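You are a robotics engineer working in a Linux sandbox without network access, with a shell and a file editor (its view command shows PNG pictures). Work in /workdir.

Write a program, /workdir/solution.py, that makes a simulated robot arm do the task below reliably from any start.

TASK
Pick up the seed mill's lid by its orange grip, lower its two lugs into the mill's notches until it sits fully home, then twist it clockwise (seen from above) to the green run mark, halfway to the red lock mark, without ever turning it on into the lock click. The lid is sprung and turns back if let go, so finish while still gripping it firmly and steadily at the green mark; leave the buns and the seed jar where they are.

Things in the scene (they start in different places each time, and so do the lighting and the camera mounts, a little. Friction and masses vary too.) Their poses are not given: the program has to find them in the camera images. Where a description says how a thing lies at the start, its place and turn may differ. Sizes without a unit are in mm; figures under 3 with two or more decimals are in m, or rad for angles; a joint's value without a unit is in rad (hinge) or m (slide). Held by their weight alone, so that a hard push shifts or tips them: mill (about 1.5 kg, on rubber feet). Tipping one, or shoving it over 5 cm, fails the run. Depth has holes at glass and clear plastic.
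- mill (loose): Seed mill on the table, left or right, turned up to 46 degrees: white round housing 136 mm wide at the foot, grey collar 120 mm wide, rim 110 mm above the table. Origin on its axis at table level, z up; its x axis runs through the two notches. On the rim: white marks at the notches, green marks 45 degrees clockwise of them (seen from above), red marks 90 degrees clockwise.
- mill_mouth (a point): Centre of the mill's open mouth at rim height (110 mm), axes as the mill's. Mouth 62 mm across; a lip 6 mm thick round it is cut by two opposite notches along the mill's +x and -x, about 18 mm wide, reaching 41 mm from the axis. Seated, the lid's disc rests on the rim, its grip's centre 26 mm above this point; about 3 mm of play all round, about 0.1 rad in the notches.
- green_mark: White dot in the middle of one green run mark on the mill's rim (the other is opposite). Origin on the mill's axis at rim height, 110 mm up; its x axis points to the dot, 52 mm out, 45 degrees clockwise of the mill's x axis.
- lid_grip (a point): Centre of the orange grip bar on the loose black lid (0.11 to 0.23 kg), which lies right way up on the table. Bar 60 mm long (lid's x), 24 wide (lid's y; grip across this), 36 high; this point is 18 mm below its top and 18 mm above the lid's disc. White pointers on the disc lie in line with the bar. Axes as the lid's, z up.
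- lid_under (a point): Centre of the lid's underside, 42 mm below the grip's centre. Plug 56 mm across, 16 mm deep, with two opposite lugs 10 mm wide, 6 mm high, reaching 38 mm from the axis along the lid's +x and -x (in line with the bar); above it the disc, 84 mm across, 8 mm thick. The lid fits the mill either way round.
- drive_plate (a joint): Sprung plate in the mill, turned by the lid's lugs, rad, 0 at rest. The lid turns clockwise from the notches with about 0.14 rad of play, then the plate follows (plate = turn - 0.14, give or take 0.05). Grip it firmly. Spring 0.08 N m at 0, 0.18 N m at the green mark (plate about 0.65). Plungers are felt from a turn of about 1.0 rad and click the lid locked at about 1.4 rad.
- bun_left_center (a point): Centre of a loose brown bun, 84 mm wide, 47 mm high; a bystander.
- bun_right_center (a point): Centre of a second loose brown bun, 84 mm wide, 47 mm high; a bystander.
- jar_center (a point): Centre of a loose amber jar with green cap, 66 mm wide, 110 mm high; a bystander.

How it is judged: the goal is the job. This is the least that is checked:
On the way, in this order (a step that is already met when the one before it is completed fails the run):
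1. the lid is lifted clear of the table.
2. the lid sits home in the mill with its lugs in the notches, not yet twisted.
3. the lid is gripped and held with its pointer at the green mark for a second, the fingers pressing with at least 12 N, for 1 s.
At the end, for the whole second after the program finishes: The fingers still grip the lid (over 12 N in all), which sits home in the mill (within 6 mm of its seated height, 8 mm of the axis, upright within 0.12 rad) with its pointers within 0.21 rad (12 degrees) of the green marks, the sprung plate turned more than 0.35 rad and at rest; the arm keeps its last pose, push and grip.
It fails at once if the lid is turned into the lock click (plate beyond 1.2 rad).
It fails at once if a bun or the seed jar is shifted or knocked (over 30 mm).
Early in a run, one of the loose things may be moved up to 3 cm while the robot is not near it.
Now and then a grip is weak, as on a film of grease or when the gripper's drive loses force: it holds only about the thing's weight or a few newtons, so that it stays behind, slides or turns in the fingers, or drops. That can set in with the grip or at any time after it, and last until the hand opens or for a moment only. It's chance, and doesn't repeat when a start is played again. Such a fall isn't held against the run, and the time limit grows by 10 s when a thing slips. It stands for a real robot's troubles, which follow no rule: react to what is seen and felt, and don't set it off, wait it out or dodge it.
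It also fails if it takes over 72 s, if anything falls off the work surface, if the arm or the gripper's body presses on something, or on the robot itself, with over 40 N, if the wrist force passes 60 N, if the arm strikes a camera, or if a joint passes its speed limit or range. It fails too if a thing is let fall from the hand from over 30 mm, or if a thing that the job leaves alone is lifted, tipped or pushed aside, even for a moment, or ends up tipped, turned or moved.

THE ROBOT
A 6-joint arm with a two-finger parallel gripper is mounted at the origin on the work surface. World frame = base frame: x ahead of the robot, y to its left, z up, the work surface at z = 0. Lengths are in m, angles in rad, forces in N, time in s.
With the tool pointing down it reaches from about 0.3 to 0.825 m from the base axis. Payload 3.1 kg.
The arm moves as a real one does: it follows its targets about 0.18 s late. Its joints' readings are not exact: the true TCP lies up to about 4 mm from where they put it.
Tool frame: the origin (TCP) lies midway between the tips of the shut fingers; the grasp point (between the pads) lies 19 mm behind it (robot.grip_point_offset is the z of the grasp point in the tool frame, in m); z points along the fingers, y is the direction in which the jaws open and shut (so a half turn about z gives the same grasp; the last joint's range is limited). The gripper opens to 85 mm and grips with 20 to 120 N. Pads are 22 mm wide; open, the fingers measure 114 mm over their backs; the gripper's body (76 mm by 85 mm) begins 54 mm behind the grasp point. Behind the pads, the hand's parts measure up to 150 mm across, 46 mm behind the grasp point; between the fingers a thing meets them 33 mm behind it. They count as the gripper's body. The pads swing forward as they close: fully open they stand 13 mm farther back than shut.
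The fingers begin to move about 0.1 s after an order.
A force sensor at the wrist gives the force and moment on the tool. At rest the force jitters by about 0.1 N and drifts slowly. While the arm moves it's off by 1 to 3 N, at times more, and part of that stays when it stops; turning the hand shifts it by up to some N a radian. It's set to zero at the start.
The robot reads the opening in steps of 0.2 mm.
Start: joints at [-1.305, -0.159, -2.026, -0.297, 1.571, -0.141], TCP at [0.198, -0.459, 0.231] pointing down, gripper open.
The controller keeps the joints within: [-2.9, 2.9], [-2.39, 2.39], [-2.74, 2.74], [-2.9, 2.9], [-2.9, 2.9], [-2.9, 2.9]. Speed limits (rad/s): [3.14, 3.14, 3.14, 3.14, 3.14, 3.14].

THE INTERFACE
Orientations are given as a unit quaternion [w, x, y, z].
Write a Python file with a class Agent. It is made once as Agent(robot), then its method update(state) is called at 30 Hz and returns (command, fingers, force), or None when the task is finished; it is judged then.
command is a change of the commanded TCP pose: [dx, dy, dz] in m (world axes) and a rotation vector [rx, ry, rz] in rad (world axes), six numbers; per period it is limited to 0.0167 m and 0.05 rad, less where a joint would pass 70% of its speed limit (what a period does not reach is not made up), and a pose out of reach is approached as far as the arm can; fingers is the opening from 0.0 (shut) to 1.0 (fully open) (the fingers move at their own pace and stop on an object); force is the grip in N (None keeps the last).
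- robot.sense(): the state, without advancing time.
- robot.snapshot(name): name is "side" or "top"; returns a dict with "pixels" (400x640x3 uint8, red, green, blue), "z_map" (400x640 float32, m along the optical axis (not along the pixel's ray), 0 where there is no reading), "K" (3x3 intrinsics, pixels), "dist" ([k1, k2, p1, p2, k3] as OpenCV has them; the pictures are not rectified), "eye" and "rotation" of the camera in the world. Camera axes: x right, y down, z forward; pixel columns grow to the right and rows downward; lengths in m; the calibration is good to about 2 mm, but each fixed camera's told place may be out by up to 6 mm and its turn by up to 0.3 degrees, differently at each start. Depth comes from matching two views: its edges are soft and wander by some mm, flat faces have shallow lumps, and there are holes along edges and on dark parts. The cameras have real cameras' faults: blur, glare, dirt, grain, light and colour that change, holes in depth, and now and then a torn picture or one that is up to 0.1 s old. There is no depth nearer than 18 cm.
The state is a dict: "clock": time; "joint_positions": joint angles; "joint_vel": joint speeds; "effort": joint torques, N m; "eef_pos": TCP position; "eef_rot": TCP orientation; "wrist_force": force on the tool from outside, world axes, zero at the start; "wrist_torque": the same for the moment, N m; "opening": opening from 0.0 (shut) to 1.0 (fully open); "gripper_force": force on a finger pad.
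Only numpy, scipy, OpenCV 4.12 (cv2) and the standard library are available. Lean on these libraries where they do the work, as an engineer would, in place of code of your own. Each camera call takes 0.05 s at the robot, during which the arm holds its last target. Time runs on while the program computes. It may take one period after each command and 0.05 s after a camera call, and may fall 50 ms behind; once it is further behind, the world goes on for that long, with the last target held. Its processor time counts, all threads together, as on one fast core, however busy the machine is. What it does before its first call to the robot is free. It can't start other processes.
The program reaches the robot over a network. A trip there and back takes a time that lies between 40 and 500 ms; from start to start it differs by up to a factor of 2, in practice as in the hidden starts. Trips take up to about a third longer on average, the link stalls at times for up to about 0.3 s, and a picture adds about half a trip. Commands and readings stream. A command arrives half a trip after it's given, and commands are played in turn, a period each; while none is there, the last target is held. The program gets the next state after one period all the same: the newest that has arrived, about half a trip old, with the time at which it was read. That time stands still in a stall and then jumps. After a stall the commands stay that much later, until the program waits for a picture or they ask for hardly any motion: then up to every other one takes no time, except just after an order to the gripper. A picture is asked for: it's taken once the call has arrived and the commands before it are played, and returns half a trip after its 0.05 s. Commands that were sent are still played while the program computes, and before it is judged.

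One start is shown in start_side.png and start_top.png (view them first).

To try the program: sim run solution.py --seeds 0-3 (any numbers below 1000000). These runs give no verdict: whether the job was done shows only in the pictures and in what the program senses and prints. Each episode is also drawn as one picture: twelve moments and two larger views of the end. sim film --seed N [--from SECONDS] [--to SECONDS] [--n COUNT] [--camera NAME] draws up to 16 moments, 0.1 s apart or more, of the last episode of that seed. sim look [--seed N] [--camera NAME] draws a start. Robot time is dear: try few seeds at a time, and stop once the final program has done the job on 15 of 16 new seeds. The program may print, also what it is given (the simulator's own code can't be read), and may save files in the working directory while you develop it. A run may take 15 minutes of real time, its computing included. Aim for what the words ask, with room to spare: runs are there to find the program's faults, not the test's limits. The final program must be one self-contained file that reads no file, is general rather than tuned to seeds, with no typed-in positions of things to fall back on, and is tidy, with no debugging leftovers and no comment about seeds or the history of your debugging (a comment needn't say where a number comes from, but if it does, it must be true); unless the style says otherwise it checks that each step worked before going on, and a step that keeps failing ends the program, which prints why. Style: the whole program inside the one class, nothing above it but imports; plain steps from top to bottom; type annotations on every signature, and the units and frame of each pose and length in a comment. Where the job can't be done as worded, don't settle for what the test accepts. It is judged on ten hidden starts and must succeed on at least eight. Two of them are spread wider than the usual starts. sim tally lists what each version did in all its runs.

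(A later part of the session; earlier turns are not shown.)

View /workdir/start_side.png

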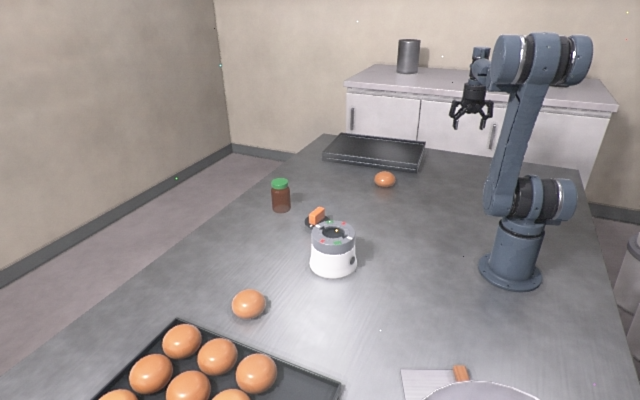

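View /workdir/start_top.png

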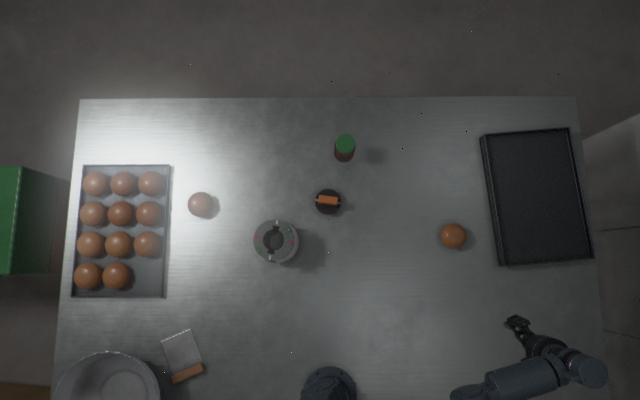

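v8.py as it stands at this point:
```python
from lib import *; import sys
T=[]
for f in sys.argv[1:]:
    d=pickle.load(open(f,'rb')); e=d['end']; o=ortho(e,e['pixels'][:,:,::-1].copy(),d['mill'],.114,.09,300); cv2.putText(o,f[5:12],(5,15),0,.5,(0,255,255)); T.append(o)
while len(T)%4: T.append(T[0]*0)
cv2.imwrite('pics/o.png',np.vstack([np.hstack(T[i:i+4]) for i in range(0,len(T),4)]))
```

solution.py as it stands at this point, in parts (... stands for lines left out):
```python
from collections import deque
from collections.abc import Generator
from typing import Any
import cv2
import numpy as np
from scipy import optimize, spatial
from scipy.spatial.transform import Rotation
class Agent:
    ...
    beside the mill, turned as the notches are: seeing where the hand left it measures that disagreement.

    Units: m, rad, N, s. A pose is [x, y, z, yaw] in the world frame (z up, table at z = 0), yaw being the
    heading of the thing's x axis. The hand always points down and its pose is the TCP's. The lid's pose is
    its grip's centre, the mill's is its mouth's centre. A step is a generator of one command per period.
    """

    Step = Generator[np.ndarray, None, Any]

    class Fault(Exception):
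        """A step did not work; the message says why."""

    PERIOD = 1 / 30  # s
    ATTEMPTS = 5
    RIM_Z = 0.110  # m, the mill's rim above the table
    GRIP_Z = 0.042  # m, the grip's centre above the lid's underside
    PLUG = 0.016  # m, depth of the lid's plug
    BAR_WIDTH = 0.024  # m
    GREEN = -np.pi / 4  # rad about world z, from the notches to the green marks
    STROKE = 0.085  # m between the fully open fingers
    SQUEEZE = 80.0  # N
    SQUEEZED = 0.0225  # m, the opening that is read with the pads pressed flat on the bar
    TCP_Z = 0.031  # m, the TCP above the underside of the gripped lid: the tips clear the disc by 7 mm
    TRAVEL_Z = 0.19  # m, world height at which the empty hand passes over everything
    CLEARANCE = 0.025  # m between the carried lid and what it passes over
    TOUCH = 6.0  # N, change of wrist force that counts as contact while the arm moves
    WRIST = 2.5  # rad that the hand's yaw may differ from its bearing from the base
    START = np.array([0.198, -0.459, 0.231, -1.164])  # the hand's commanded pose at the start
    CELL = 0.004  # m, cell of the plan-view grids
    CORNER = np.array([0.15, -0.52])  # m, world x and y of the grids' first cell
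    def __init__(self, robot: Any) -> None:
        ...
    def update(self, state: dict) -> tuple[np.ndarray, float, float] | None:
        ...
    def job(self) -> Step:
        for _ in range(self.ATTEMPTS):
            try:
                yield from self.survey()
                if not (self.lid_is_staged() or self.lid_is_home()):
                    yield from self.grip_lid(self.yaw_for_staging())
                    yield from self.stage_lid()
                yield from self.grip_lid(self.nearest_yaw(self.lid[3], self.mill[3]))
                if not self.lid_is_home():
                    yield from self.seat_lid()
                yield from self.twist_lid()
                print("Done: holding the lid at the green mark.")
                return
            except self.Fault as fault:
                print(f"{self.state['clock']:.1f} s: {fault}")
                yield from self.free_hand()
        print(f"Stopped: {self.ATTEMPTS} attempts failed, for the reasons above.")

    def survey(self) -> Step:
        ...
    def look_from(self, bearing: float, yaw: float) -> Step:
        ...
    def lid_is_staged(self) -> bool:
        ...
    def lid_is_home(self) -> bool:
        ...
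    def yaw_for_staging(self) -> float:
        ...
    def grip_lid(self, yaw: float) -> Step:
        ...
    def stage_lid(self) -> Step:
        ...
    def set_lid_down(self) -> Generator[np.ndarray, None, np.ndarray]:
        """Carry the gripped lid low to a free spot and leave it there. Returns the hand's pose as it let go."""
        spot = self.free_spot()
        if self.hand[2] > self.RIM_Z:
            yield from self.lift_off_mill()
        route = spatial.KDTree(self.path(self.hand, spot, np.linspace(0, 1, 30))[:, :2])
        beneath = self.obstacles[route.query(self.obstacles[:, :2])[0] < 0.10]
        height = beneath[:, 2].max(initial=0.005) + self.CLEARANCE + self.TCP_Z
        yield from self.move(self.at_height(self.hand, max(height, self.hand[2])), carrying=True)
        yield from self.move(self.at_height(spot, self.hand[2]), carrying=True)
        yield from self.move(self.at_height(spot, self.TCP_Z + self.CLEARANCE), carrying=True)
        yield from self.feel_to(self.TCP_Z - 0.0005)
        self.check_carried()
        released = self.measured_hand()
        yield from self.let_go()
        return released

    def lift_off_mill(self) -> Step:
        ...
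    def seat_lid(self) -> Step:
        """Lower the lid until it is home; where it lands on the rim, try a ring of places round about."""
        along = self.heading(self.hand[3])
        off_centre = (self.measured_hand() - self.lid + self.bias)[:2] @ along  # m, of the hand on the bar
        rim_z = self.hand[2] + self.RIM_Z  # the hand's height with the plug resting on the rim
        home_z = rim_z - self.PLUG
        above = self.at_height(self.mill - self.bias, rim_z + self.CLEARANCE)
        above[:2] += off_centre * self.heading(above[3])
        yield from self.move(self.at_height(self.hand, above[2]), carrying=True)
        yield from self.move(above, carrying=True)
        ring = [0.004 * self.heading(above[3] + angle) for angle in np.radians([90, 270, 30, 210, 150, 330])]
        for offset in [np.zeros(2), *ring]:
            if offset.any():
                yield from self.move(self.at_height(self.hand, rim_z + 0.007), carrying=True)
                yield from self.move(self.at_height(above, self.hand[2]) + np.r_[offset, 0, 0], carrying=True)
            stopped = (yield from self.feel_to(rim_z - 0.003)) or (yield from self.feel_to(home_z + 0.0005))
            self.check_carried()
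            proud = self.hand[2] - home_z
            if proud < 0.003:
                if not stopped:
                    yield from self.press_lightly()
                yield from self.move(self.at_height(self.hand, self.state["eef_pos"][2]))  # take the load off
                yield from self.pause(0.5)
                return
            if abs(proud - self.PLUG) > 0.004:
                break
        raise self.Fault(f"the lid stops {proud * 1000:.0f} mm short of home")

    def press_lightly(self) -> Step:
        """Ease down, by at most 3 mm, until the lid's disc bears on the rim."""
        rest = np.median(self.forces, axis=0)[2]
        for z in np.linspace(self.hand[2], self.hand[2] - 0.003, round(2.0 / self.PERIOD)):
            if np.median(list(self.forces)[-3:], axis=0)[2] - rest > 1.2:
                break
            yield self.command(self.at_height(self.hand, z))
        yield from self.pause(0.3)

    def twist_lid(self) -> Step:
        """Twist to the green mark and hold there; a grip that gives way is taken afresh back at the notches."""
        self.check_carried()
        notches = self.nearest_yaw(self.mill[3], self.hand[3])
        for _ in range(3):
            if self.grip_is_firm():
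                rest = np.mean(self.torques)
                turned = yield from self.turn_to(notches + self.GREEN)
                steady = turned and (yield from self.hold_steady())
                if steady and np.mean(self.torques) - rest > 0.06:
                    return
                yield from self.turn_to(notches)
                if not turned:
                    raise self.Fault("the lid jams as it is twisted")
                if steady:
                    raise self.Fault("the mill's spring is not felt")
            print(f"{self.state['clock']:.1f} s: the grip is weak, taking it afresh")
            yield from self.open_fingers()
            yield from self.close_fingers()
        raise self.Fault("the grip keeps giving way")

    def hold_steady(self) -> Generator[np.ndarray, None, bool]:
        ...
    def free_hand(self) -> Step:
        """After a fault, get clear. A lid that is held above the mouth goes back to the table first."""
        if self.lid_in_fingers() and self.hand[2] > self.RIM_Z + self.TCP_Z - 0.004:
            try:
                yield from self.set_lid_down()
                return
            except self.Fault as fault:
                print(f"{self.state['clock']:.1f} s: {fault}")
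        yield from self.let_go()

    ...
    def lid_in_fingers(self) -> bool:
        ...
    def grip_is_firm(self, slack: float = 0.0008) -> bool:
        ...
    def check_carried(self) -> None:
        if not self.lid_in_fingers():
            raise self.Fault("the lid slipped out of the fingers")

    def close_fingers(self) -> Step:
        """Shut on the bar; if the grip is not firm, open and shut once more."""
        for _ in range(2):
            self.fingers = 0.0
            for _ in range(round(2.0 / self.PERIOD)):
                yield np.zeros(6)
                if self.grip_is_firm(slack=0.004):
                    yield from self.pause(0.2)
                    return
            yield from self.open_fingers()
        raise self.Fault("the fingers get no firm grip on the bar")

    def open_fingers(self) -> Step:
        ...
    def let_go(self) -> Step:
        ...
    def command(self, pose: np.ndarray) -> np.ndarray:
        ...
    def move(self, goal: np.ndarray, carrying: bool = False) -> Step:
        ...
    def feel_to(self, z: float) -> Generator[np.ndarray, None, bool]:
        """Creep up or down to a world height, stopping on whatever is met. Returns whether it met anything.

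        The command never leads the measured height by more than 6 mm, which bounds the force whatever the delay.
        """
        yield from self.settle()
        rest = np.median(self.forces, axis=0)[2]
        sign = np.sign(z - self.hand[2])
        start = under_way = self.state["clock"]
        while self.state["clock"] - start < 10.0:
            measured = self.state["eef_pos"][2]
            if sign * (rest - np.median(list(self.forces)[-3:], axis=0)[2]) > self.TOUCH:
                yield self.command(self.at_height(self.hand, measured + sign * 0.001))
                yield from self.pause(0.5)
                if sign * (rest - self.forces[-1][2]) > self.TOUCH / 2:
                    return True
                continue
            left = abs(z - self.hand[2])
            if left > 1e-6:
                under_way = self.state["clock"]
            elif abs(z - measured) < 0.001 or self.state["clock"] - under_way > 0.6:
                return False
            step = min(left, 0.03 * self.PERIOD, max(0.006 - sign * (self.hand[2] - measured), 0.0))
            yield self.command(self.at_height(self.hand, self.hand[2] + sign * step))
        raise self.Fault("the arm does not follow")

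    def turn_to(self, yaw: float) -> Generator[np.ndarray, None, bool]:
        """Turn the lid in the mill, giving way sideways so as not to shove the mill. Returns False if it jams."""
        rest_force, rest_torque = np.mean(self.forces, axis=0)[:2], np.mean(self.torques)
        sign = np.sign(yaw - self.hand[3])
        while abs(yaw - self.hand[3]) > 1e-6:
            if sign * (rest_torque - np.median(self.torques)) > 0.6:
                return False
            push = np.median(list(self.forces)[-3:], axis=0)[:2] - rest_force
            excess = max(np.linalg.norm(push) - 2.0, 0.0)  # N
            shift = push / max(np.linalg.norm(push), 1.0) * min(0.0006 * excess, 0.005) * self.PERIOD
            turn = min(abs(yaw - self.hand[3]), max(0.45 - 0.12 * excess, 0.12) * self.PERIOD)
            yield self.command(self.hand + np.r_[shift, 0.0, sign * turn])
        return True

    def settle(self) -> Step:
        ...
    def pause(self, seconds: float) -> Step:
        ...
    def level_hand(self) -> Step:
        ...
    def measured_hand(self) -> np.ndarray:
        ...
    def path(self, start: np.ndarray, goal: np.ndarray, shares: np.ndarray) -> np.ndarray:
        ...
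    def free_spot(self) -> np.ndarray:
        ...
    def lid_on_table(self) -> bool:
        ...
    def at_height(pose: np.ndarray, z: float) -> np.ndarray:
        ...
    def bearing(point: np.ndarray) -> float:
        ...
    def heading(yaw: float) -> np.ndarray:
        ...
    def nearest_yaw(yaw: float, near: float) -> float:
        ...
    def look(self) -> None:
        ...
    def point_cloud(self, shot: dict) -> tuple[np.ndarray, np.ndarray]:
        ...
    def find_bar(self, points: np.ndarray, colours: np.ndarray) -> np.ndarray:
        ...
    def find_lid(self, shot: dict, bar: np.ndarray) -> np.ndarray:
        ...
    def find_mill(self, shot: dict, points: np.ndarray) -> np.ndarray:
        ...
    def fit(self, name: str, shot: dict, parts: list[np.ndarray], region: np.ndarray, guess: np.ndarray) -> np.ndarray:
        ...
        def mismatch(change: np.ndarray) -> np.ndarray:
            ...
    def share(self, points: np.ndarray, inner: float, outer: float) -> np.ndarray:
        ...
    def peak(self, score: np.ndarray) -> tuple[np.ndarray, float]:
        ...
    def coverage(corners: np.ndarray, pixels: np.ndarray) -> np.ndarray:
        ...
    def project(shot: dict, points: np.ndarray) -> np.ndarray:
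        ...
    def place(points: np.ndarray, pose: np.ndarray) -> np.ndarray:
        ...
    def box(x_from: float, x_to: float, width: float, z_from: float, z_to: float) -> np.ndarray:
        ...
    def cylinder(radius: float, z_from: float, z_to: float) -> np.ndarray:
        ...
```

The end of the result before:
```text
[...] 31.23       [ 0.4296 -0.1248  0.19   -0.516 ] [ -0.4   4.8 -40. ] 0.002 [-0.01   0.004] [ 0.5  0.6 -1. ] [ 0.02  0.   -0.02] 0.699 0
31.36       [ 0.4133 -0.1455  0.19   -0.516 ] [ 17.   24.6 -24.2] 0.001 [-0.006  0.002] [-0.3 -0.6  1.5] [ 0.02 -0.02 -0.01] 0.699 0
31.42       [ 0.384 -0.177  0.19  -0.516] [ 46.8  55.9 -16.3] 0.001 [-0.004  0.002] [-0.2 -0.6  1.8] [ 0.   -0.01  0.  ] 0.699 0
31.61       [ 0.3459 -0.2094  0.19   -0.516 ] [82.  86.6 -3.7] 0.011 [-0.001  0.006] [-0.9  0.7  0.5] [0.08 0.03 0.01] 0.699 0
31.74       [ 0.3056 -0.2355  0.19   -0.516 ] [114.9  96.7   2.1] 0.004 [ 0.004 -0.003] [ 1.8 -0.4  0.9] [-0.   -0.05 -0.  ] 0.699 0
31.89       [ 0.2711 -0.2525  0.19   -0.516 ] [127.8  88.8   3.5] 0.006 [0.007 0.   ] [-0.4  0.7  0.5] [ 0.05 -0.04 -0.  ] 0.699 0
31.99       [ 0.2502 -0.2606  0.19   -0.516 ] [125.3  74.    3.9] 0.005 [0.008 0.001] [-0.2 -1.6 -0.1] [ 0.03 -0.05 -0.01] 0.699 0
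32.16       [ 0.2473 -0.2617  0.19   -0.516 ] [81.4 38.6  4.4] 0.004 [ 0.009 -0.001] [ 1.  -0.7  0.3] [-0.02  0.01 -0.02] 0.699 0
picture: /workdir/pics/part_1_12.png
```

```bash
cd /workdir; cat > e6.py <<'E'
exec(open('ed.py').read())
rep('''            measured = self.state["eef_pos"][2]
            if sign''','''            self.check_carried()
            measured = self.state["eef_pos"][2]
            if sign''')
rep('''        if not self.lid_in_fingers():
            raise''','''        if self.fingers == 0.0 and not self.lid_in_fingers():
            raise''')
rep('''        yield from self.feel_to(self.TCP_Z - 0.0005)
        self.check_carried()
''','''        yield from self.feel_to(self.TCP_Z - 0.0005)
''')
rep('''            self.check_carried()
            proud''','''            proud''')
rep('''        yield from self.open_fingers()
        yield from self.move(self.at_height(self.hand, max(self.TRAVEL_Z, self.hand[2])))
''','''        """Leave the hand open and high. Empty fingers rise before they open, as they may be standing on the bar."""
        if self.lid_in_fingers():
            yield from self.open_fingers()
        self.fingers = max(self.fingers, 0.01)  # no longer an order to hold anything
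        yield from self.move(self.at_height(self.hand, max(self.TRAVEL_Z, self.hand[2])))
        self.fingers = max(self.fingers, 0.7)
'''.replace("        self.fingers = max(self.fingers, 0.01)  # no longer an order to hold anything\n",""))
rep("np.median(self.torques)) > 0.6:","np.median(self.torques)) > 0.7:")
rep('''print("Done: holding the lid at the green mark.")''','''print(f"Done: holding the lid at the green mark against {np.mean(self.torques):.2f} N m.")''')
rep("    Step = Generator","    Step = Generator")
rep('''        """After a fault, get clear. A lid that is held above the mouth goes back to the table first."""''','''        """After a fault, get clear. A lid still held at or above the rim goes back to the table first."""''')
rep('''        """Ease down, by at most''','''        """Ease down, by at most''')
open('solution.py','w').write(s)
E
python3 e6.py; sed -n 1,330p solution.py; awk 'length>120' solution.py
```

```text
from collections import deque
from collections.abc import Generator
from typing import Any

import cv2
import numpy as np
from scipy import optimize, spatial
from scipy.spatial.transform import Rotation


class Agent:
    """Seats the seed mill's lid and holds it twisted to the green mark.

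    The camera and the arm disagree by more than the lid's play in the mouth. So the lid is first set down
    beside the mill, turned as the notches are: seeing where the hand left it measures that disagreement.

    Units: m, rad, N, s. A pose is [x, y, z, yaw] in the world frame (z up, table at z = 0), yaw being the
    heading of the thing's x axis. The hand always points down and its pose is the TCP's. The lid's pose is
    its grip's centre, the mill's is its mouth's centre. A step is a generator of one command per period.
    """

    Step = Generator[np.ndarray, None, Any]

    class Fault(Exception):
        """A step did not work; the message says why."""

    PERIOD = 1 / 30  # s
    ATTEMPTS = 5

    RIM_Z = 0.110  # m, the mill's rim above the table
    GRIP_Z = 0.042  # m, the grip's centre above the lid's underside
    PLUG = 0.016  # m, depth of the lid's plug
    BAR_WIDTH = 0.024  # m
    GREEN = -np.pi / 4  # rad about world z, from the notches to the green marks

    STROKE = 0.085  # m between the fully open fingers
    SQUEEZE = 80.0  # N
    SQUEEZED = 0.0225  # m, the opening that is read with the pads pressed flat on the bar
    TCP_Z = 0.031  # m, the TCP above the underside of the gripped lid: the tips clear the disc by 7 mm
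    TRAVEL_Z = 0.19  # m, world height at which the empty hand passes over everything
    CLEARANCE = 0.025  # m between the carried lid and what it passes over
    TOUCH = 6.0  # N, change of wrist force that counts as contact while the arm moves
    WRIST = 2.5  # rad that the hand's yaw may differ from its bearing from the base
    START = np.array([0.198, -0.459, 0.231, -1.164])  # the hand's commanded pose at the start

    CELL = 0.004  # m, cell of the plan-view grids
    CORNER = np.array([0.15, -0.52])  # m, world x and y of the grids' first cell

    def __init__(self, robot: Any) -> None:
        self.robot = robot
        self.state: dict = {}
        self.forces: deque = deque(maxlen=8)  # latest wrist forces, N, world axes
        self.torques: deque = deque(maxlen=8)  # latest wrist moments about world z, N m
        self.fingers = 1.0  # ordered opening, 0 to 1
        self.hand = self.START.copy()  # commanded pose
        self.lid = np.zeros(4)  # pose as the camera has it
        self.mill = np.zeros(4)  # pose as the camera has it
        self.obstacles = np.zeros((0, 3))  # world points, m, of all that stands on the table but the lid
        self.bias = np.zeros(4)  # a pose as the camera has it less the same pose as the arm has it
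        self.bias_known = False
        self.steps = self.job()

    def update(self, state: dict) -> tuple[np.ndarray, float, float] | None:
        self.state = state
        self.forces.append(state["wrist_force"])
        self.torques.append(state["wrist_torque"][2])
        command = next(self.steps, None)
        return None if command is None else (command, self.fingers, self.SQUEEZE)

    # ---------------------------------------------------------------- the job

    def job(self) -> Step:
        for _ in range(self.ATTEMPTS):
            try:
                yield from self.survey()
                if not (self.lid_is_staged() or self.lid_is_home()):
                    yield from self.grip_lid(self.yaw_for_staging())
                    yield from self.stage_lid()
                yield from self.grip_lid(self.nearest_yaw(self.lid[3], self.mill[3]))
                if not self.lid_is_home():
                    yield from self.seat_lid()
                yield from self.twist_lid()
                print(f"Done: holding the lid at the green mark against {np.mean(self.torques):.2f} N m.")
                return
            except self.Fault as fault:
                print(f"{self.state['clock']:.1f} s: {fault}")
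                yield from self.free_hand()
        print(f"Stopped: {self.ATTEMPTS} attempts failed, for the reasons above.")

    def survey(self) -> Step:
        """Take the arm out of the top camera's way and look; if that fails, try from the other side."""
        yaw = self.hand[3]
        if not self.mill.any():
            self.look()
            yaw = self.yaw_for_staging()  # turning now keeps the time from the next look to the grip short
        bearings = [self.bearing(self.lid), self.bearing(self.mill)]
        sides = [min(bearings) - 0.55, max(bearings) + 0.55]
        near, far = sorted(sides, key=lambda side: abs(side - self.bearing(self.hand)))
        try:
            yield from self.look_from(near, yaw)
        except self.Fault:
            yield from self.look_from(far, yaw)

    def look_from(self, bearing: float, yaw: float) -> Step:
        """Look with the hand drawn in towards the base, at a bearing (rad about world z)."""
        yaw = np.clip(yaw, bearing - self.WRIST, bearing + self.WRIST)
        yield from self.move(np.r_[0.36 * self.heading(bearing), self.TRAVEL_Z, yaw])
        yield from self.pause(0.1)
        self.look()
        yield from self.level_hand()

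    def lid_is_staged(self) -> bool:
        """Whether the lid lies on the table near the mill, turned as the notches are, with the bias measured."""
        turn = self.nearest_yaw(self.lid[3], self.mill[3]) - self.mill[3]
        near = np.linalg.norm((self.lid - self.mill)[:2]) < 0.32
        return self.bias_known and self.lid_on_table() and near and abs(turn) < 0.25

    def lid_is_home(self) -> bool:
        """Whether the lid sits in the mill with its lugs at the notches, as it may after being let go there."""
        turn = self.nearest_yaw(self.lid[3], self.mill[3]) - self.mill[3]
        centred = np.linalg.norm((self.lid - self.mill)[:2]) < 0.005
        low = abs(self.lid[2] - (self.RIM_Z - self.PLUG + self.GRIP_Z)) < 0.005
        return self.bias_known and centred and low and abs(turn) < 0.25

    def yaw_for_staging(self) -> float:
        """Of the ways to grip the bar, the one within the wrist's range that best shows the bias: a wide turn."""
        if self.bias_known:
            return self.nearest_yaw(self.lid[3], self.mill[3])
        yaws = self.lid[3] + np.pi * np.arange(-1, 2)
        yaws = yaws[abs(yaws - self.bearing(self.lid)) < self.WRIST]
        return min(yaws, key=lambda yaw: abs(abs(yaw - self.mill[3]) - 2.0))

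    def grip_lid(self, yaw: float) -> Step:
        grasp = self.lid - self.bias
        grasp[2] += self.TCP_Z - self.GRIP_Z + (0.0 if self.lid_on_table() else 0.007)
        grasp[3] = yaw
        self.fingers = 1.0
        yield from self.move(self.at_height(grasp, max(self.TRAVEL_Z, grasp[2] + 0.04)))
        if self.lid_is_staged():
            yield from self.move(grasp)
            yield from self.settle()
        else:
            yield from self.move(self.at_height(grasp, grasp[2] + 0.018))
            if (yield from self.feel_to(grasp[2])):
                raise self.Fault("a finger came down on something")
        yield from self.close_fingers()

    def stage_lid(self) -> Step:
        """Set the lid down beside the mill, see where it lies, and so measure the bias."""
        gripped = self.measured_hand()
        from_table = self.lid_on_table()
        released = yield from self.set_lid_down()
        yield from self.survey()
        # The fingers centre the bar across its width, so that part of the miss is all bias. Along the bar the
        # lid kept the offset it was gripped with, and only the turn made since tells this from the bias.
        miss = (self.lid - self.bias - released)[:2]
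        yaw = self.nearest_yaw(self.lid[3], released[3])
        along, across = self.heading(yaw), self.heading(yaw + np.pi / 2)
        if abs(miss @ across) > 0.02 or abs(yaw - released[3]) > 0.2:
            raise self.Fault("the lid moved as it was let go")
        first = self.heading(gripped[3])
        leverage = 1 - first @ along
        lengthwise = (miss @ along + (miss @ across) * (first @ across)) * leverage / (leverage**2 + 0.1)
        self.bias[:2] += (miss @ across) * across
        if from_table and not self.bias_known and abs(lengthwise) < 0.011:
            self.bias[:2] += lengthwise * along
        self.bias_known = True
        if not self.lid_is_staged():
            raise self.Fault("the lid does not lie as it was set down")

    def set_lid_down(self) -> Generator[np.ndarray, None, np.ndarray]:
        """Carry the gripped lid low to a free spot and leave it there. Returns the hand's pose as it let go."""
        spot = self.free_spot()
        if self.hand[2] > self.RIM_Z:
            yield from self.lift_off_mill()
        route = spatial.KDTree(self.path(self.hand, spot, np.linspace(0, 1, 30))[:, :2])
        beneath = self.obstacles[route.query(self.obstacles[:, :2])[0] < 0.10]
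        height = beneath[:, 2].max(initial=0.005) + self.CLEARANCE + self.TCP_Z
        yield from self.move(self.at_height(self.hand, max(height, self.hand[2])), carrying=True)
        yield from self.move(self.at_height(spot, self.hand[2]), carrying=True)
        yield from self.move(self.at_height(spot, self.TCP_Z + self.CLEARANCE), carrying=True)
        yield from self.feel_to(self.TCP_Z - 0.0005)
        released = self.measured_hand()
        yield from self.let_go()
        return released

    def lift_off_mill(self) -> Step:
        """Draw the lid off the mill; if it is in the mouth, line its lugs up with the notches first."""
        notches = self.nearest_yaw(self.mill[3], self.hand[3])
        in_mouth = self.hand[2] < self.RIM_Z + self.TCP_Z
        if in_mouth and abs(notches - self.hand[3]) < 1.0:
            yield from self.turn_to(notches)
        if (yield from self.feel_to(self.hand[2] + self.PLUG)):
            raise self.Fault("the lid is caught in the mill")

    def seat_lid(self) -> Step:
        """Lower the lid until it is home; where it lands on the rim, try a ring of places round about."""
        along = self.heading(self.hand[3])
        off_centre = (self.measured_hand() - self.lid + self.bias)[:2] @ along  # m, of the hand on the bar
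        rim_z = self.hand[2] + self.RIM_Z  # the hand's height with the plug resting on the rim
        home_z = rim_z - self.PLUG
        above = self.at_height(self.mill - self.bias, rim_z + self.CLEARANCE)
        above[:2] += off_centre * self.heading(above[3])
        yield from self.move(self.at_height(self.hand, above[2]), carrying=True)
        yield from self.move(above, carrying=True)
        ring = [0.004 * self.heading(above[3] + angle) for angle in np.radians([90, 270, 30, 210, 150, 330])]
        for offset in [np.zeros(2), *ring]:
            if offset.any():
                yield from self.move(self.at_height(self.hand, rim_z + 0.007), carrying=True)
                yield from self.move(self.at_height(above, self.hand[2]) + np.r_[offset, 0, 0], carrying=True)
            stopped = (yield from self.feel_to(rim_z - 0.003)) or (yield from self.feel_to(home_z + 0.0005))
            proud = self.hand[2] - home_z
            if proud < 0.003:
                if not stopped:
                    yield from self.press_lightly()
                yield from self.move(self.at_height(self.hand, self.state["eef_pos"][2]))  # take the load off
                yield from self.pause(0.5)
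                return
            if abs(proud - self.PLUG) > 0.004:
                break
        raise self.Fault(f"the lid stops {proud * 1000:.0f} mm short of home")

    def press_lightly(self) -> Step:
        """Ease down, by at most 3 mm, until the lid's disc bears on the rim."""
        rest = np.median(self.forces, axis=0)[2]
        for z in np.linspace(self.hand[2], self.hand[2] - 0.003, round(2.0 / self.PERIOD)):
            if np.median(list(self.forces)[-3:], axis=0)[2] - rest > 1.2:
                break
            yield self.command(self.at_height(self.hand, z))
        yield from self.pause(0.3)

    def twist_lid(self) -> Step:
        """Twist to the green mark and hold there; a grip that gives way is taken afresh back at the notches."""
        self.check_carried()
        notches = self.nearest_yaw(self.mill[3], self.hand[3])
        for _ in range(3):
            if self.grip_is_firm():
                rest = np.mean(self.torques)
                turned = yield from self.turn_to(notches + self.GREEN)
                steady = turned and (yield from self.hold_steady())
                if steady and np.mean(self.torques) - rest > 0.06:
                    return
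                yield from self.turn_to(notches)
                if not turned:
                    raise self.Fault("the lid jams as it is twisted")
                if steady:
                    raise self.Fault("the mill's spring is not felt")
            print(f"{self.state['clock']:.1f} s: the grip is weak, taking it afresh")
            yield from self.open_fingers()
            yield from self.close_fingers()
        raise self.Fault("the grip keeps giving way")

    def hold_steady(self) -> Generator[np.ndarray, None, bool]:
        """Whether the grip stays firm, with the arm at rest, for 1.4 s on end."""
        yield from self.settle()
        firm_since = firm_until = self.state["clock"]
        while self.state["clock"] - firm_until < 0.5:
            yield np.zeros(6)
            if not self.grip_is_firm():
                firm_since = self.state["clock"]
                continue
            firm_until = self.state["clock"]
            if firm_until - firm_since > 1.4:
                return True
        return False

    def free_hand(self) -> Step:
        """After a fault, get clear. A lid still held at or above the rim goes back to the table first."""
        if self.lid_in_fingers() and self.hand[2] > self.RIM_Z + self.TCP_Z - 0.004:
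            try:
                yield from self.set_lid_down()
                return
            except self.Fault as fault:
                print(f"{self.state['clock']:.1f} s: {fault}")
        yield from self.let_go()

    # ---------------------------------------------------------------- the fingers

    def lid_in_fingers(self) -> bool:
        return self.fingers == 0.0 and self.state["opening"] * self.STROKE > self.BAR_WIDTH / 2

    def grip_is_firm(self, slack: float = 0.0008) -> bool:
        """Whether the pads press hard and stand within slack (m) of flat on the bar; a skewed bar spreads them."""
        flat = abs(self.state["opening"] * self.STROKE - self.SQUEEZED) < slack
        return flat and self.state["gripper_force"] > self.SQUEEZE / 2

    def check_carried(self) -> None:
        if self.fingers == 0.0 and not self.lid_in_fingers():
            raise self.Fault("the lid slipped out of the fingers")

    def close_fingers(self) -> Step:
        """Shut on the bar; if the grip is not firm, open and shut once more."""
        for _ in range(2):
            self.fingers = 0.0
            for _ in range(round(2.0 / self.PERIOD)):
                yield np.zeros(6)
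                if self.grip_is_firm(slack=0.004):
                    yield from self.pause(0.2)
                    return
            yield from self.open_fingers()
        raise self.Fault("the fingers get no firm grip on the bar")

    def open_fingers(self) -> Step:
        self.fingers = 0.7
        for _ in range(round(2.0 / self.PERIOD)):
            yield np.zeros(6)
            if self.state["opening"] > 0.5:
                return

    def let_go(self) -> Step:
        """Leave the hand open and high. Empty fingers rise before they open, as they may be standing on the bar."""
        if self.lid_in_fingers():
            yield from self.open_fingers()
        yield from self.move(self.at_height(self.hand, max(self.TRAVEL_Z, self.hand[2])))
        self.fingers = max(self.fingers, 0.7)

    # ---------------------------------------------------------------- the arm

    def command(self, pose: np.ndarray) -> np.ndarray:
        """The command that takes the hand to a pose one period away."""
        change = pose - self.hand
        self.hand = pose.copy()
        return np.r_[change[:3], 0.0, 0.0, change[3]]

    def move(self, goal: np.ndarray, carrying: bool = False) -> Step:
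        """Move smoothly to a pose, at up to about 0.4 m/s and within the joints' speeds."""
        change = goal - self.hand
        swing = self.bearing(goal) - self.bearing(self.hand)
        distance = np.linalg.norm(change[:3])
        seconds = 1.5 * max(distance / 0.4, np.sqrt(distance), abs(change[3]) / 1.4, abs(change[3] - swing) / 1.9)
```

```bash
cd /workdir; sim run solution.py --seeds 100-107 | grep -v drawn
```

```text
seed 100: ran (37.86 s, 0.33 s of it while the program computed)
  peaks (forces smoothed over 0.04 s; joint_speed as a share of its limit): {'wrist_N': 10.24, 'joint_speed': 0.45}
  printed:
    Done: holding the lid at the green mark against 0.43 N m.
seed 101: ran (36.94 s, 0.28 s of it while the program computed)
  peaks (forces smoothed over 0.04 s; joint_speed as a share of its limit): {'wrist_N': 6.35, 'joint_speed': 0.43}
  printed:
    Done: holding the lid at the green mark against 0.33 N m.
seed 102: ran (51.65 s, 0.4 s of it while the program computed)
  peaks (forces smoothed over 0.04 s; joint_speed as a share of its limit): {'wrist_N': 17.89, 'joint_speed': 0.47}
  printed:
    19.4 s: the lid moved as it was let go
    Done: holding the lid at the green mark against 0.50 N m.
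seed 103: ran (34.98 s, 0.35 s of it while the program computed)
  peaks (forces smoothed over 0.04 s; joint_speed as a share of its limit): {'wrist_N': 7.33, 'joint_speed': 0.49}
  printed:
    Done: holding the lid at the green mark against 0.53 N m.
seed 104: ran (33.37 s, 0.33 s of it while the program computed)
  peaks (forces smoothed over 0.04 s; joint_speed as a share of its limit): {'wrist_N': 7.71, 'joint_speed': 0.32}
  printed:
    Done: holding the lid at the green mark against 0.40 N m.
seed 105: ran (33.93 s, 0.36 s of it while the program computed)
  peaks (forces smoothed over 0.04 s; joint_speed as a share of its limit): {'wrist_N': 10.58, 'joint_speed': 0.37}
  printed:
    Done: holding the lid at the green mark against 0.42 N m.
seed 106: ran (45.18 s, 0.32 s of it while the program computed)
  peaks (forces smoothed over 0.04 s; joint_speed as a share of its limit): {'wrist_N': 6.24, 'joint_speed': 0.38}
  printed:
    25.5 s: the lid slipped out of the fingers
    Done: holding the lid at the green mark against 0.44 N m.
seed 107: ran (32.44 s, 0.39 s of it while the program computed)
  peaks (forces smoothed over 0.04 s; joint_speed as a share of its limit): {'wrist_N': 6.78, 'joint_speed': 0.39}
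  printed:
    Done: holding the lid at the green mark against 0.44 N m.
8 run
```

```bash
cd /workdir; cat > m.py <<'E'
import cv2,glob,sys,numpy as np
T=[]
for s in range(int(sys.argv[1]),int(sys.argv[2])+1):
    im=cv2.imread(sorted(glob.glob(f'pics/film_*_{s}.png'))[-1]); e=im[675:,600:]
    c=e[150:350,130:400].astype(int); hsv=cv2.cvtColor(e,cv2.COLOR_BGR2HSV)
    T.append(cv2.putText(cv2.resize(e[130:340,170:400],None,fx=2,fy=2,interpolation=cv2.INTER_CUBIC),str(s),(5,20),0,.7,(0,255,255),2))
cv2.imwrite('pics/o.png',np.vstack([np.hstack(T[i:i+4]) for i in range(0,len(T),4)]))
E
python3 m.py 100 107; sim film --seed 102 --from 5 --to 20 --n 16
```

View /workdir/pics/o.png

```text
picture: /workdir/pics/part_2_102.png
```

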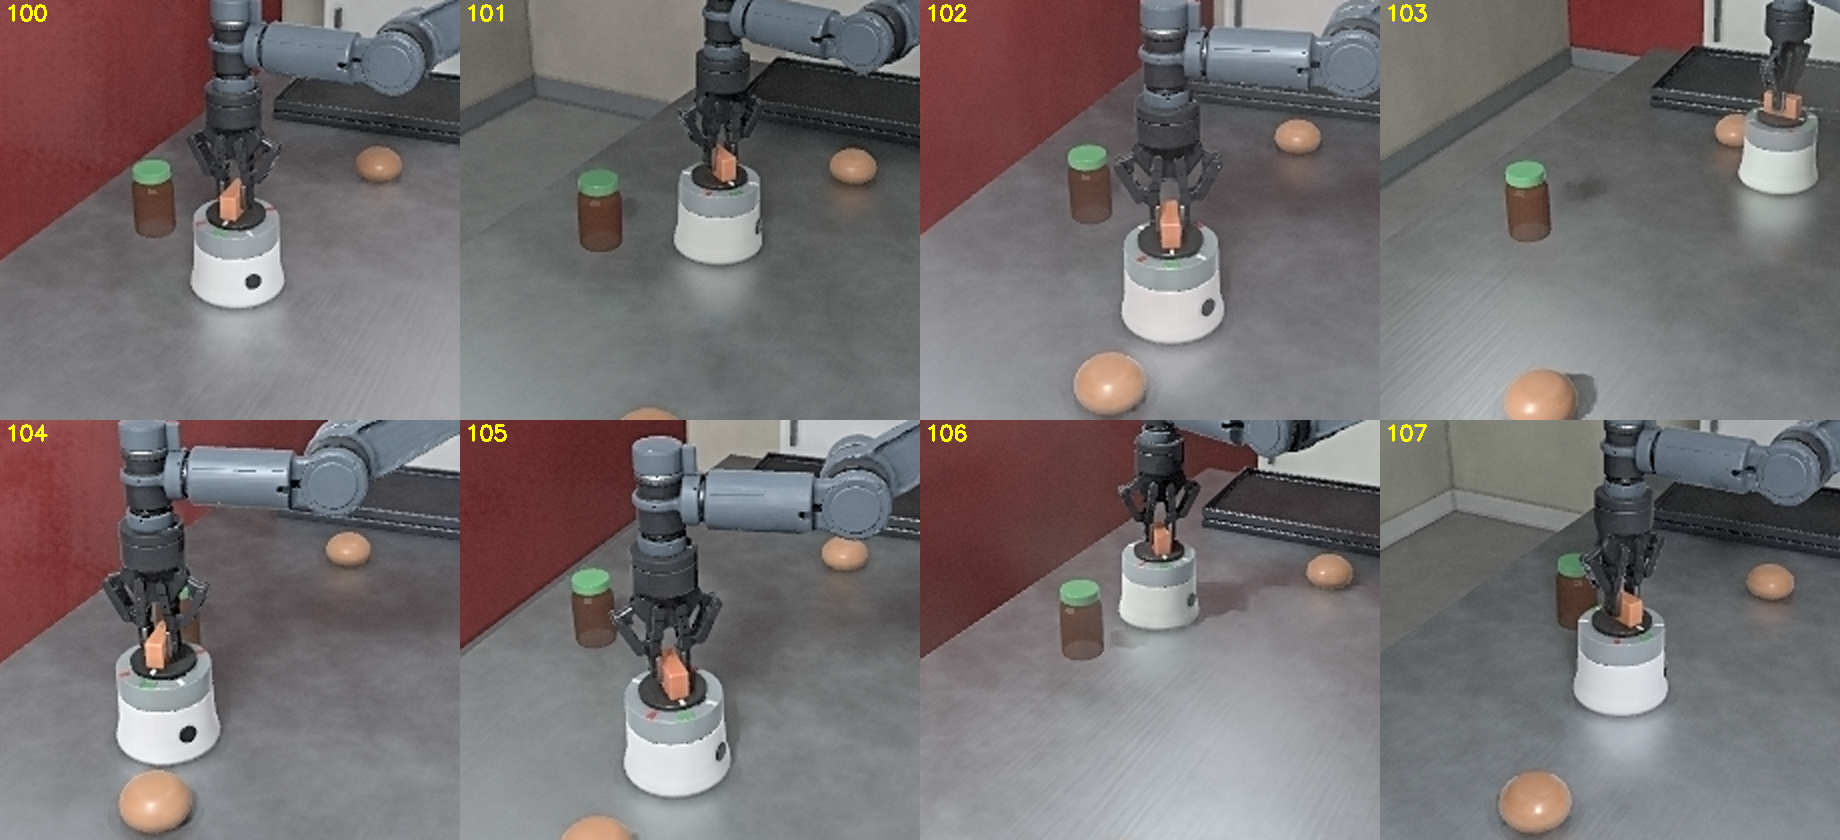

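View /workdir/pics/part_2_102.png

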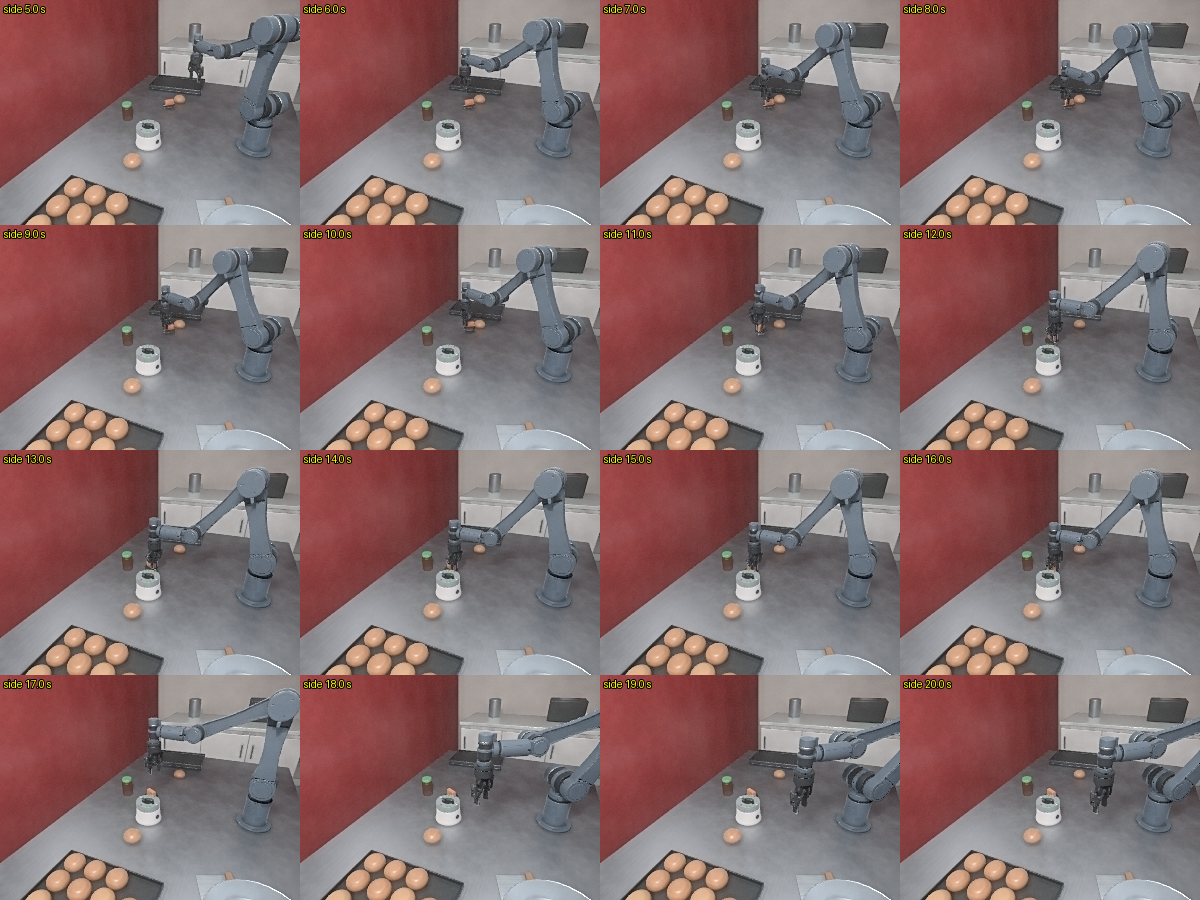

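```bash
cd /workdir; sim run solution.py --seeds 108-115 | grep -v drawn; python3 m.py 108 115; sim tally solution.py
```

View /workdir/pics/o.png

```text
seed 108: ran (35.5 s, 0.48 s of it while the program computed)
  peaks (forces smoothed over 0.04 s; joint_speed as a share of its limit): {'wrist_N': 8.11, 'joint_speed': 0.52}
  printed:
    Done: holding the lid at the green mark against 0.42 N m.
seed 109: ran (36.43 s, 0.38 s of it while the program computed)
  peaks (forces smoothed over 0.04 s; joint_speed as a share of its limit): {'wrist_N': 7.84, 'joint_speed': 0.41}
  printed:
    Done: holding the lid at the green mark against 0.50 N m.
seed 110: ran (36.08 s, 0.32 s of it while the program computed)
  peaks (forces smoothed over 0.04 s; joint_speed as a share of its limit): {'wrist_N': 6.56, 'joint_speed': 0.42}
  printed:
    Done: holding the lid at the green mark against 0.46 N m.
seed 111: ran (45.53 s, 0.57 s of it while the program computed)
  peaks (forces smoothed over 0.04 s; joint_speed as a share of its limit): {'wrist_N': 9.06, 'joint_speed': 0.48}
  printed:
    11.2 s: the lid slipped out of the fingers
    Done: holding the lid at the green mark against 0.53 N m.
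seed 112: ran (36.98 s, 0.38 s of it while the program computed)
  peaks (forces smoothed over 0.04 s; joint_speed as a share of its limit): {'wrist_N': 11.35, 'joint_speed': 0.5}
  printed:
    Done: holding the lid at the green mark against 0.41 N m.
seed 113: ran (36.59 s, 0.35 s of it while the program computed)
  peaks (forces smoothed over 0.04 s; joint_speed as a share of its limit): {'wrist_N': 7.85, 'joint_speed': 0.41}
  printed:
    Done: holding the lid at the green mark against 0.52 N m.
seed 114: ran (31.52 s, 0.42 s of it while the program computed)
  peaks (forces smoothed over 0.04 s; joint_speed as a share of its limit): {'wrist_N': 9.14, 'joint_speed': 0.38}
  printed:
    Done: holding the lid at the green mark against 0.43 N m.
seed 115: ran (35.11 s, 0.7 s of it while the program computed)
  peaks (forces smoothed over 0.04 s; joint_speed as a share of its limit): {'wrist_N': 7.4, 'joint_speed': 0.46}
  printed:
    Done: holding the lid at the green mark against 0.53 N m.
8 run
version 1, cap.py: 1 runs, on seeds 0; peak wrist force 0 N, highest fall 0 mm, largest shift of a thing to be left alone 0 mm
version 2, cap.py: 7 runs, on seeds 1-7; peak wrist force 0 N, highest fall 0 mm, largest shift of a thing to be left alone 0 mm
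version 3, exp1.py: 1 runs, on seeds 2; peak wrist force 13 N, highest fall 0 mm, largest shift of a thing to be left alone 0 mm
version 4, dev.py: 3 runs, on seeds 0-2; peak wrist force 13 N, highest fall 0 mm, largest shift of a thing to be left alone 0 mm
version 5, dev.py: 4 runs, on seeds 3-6; peak wrist force 16 N, highest fall 0 mm, largest shift of a thing to be left alone 0 mm
version 6, dev_rim.py: 1 runs, on seeds 7; peak wrist force 9 N, highest fall 0 mm, largest shift of a thing to be left alone 0 mm
version 7, dev_off.py: 1 runs, on seeds 8; peak wrist force 8 N, highest fall 0 mm, largest shift of a thing to be left alone 0 mm
version 8, dev_droprim.py: 1 runs, on seeds 9; peak wrist force 21 N, highest fall 16 mm, largest shift of a thing to be left alone 0 mm
version 9, dev_dropside.py: 1 runs, on seeds 10; peak wrist force 21 N, highest fall 14 mm, largest shift of a thing to be left alone 0 mm
version 10, dev_slide.py: 1 runs, on seeds 11; peak wrist force 16 N, highest fall 0 mm, largest shift of a thing to be left alone 0 mm
version 11, dev_dropmill.py: 1 runs, on seeds 12; peak wrist force 27 N, highest fall 19 mm, largest shift of a thing to be left alone 0 mm
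version 12, solution.py as it stands: 16 runs, on seeds 100-115; peak wrist force 18 N, highest fall 0 mm, largest shift of a thing to be left alone 0 mm
```

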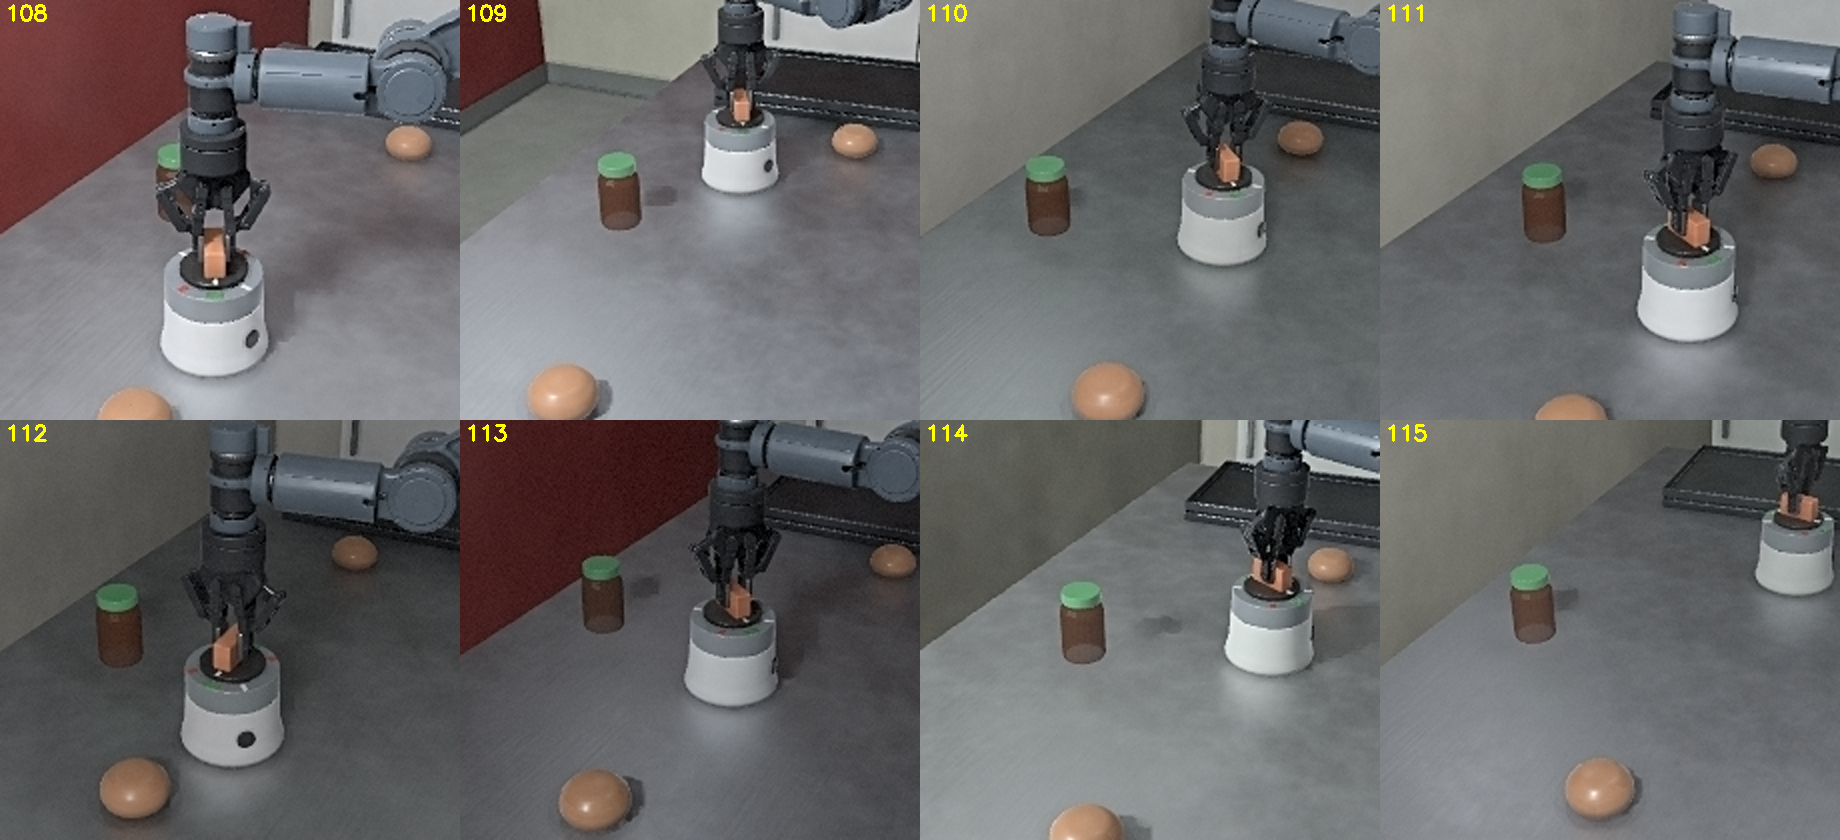

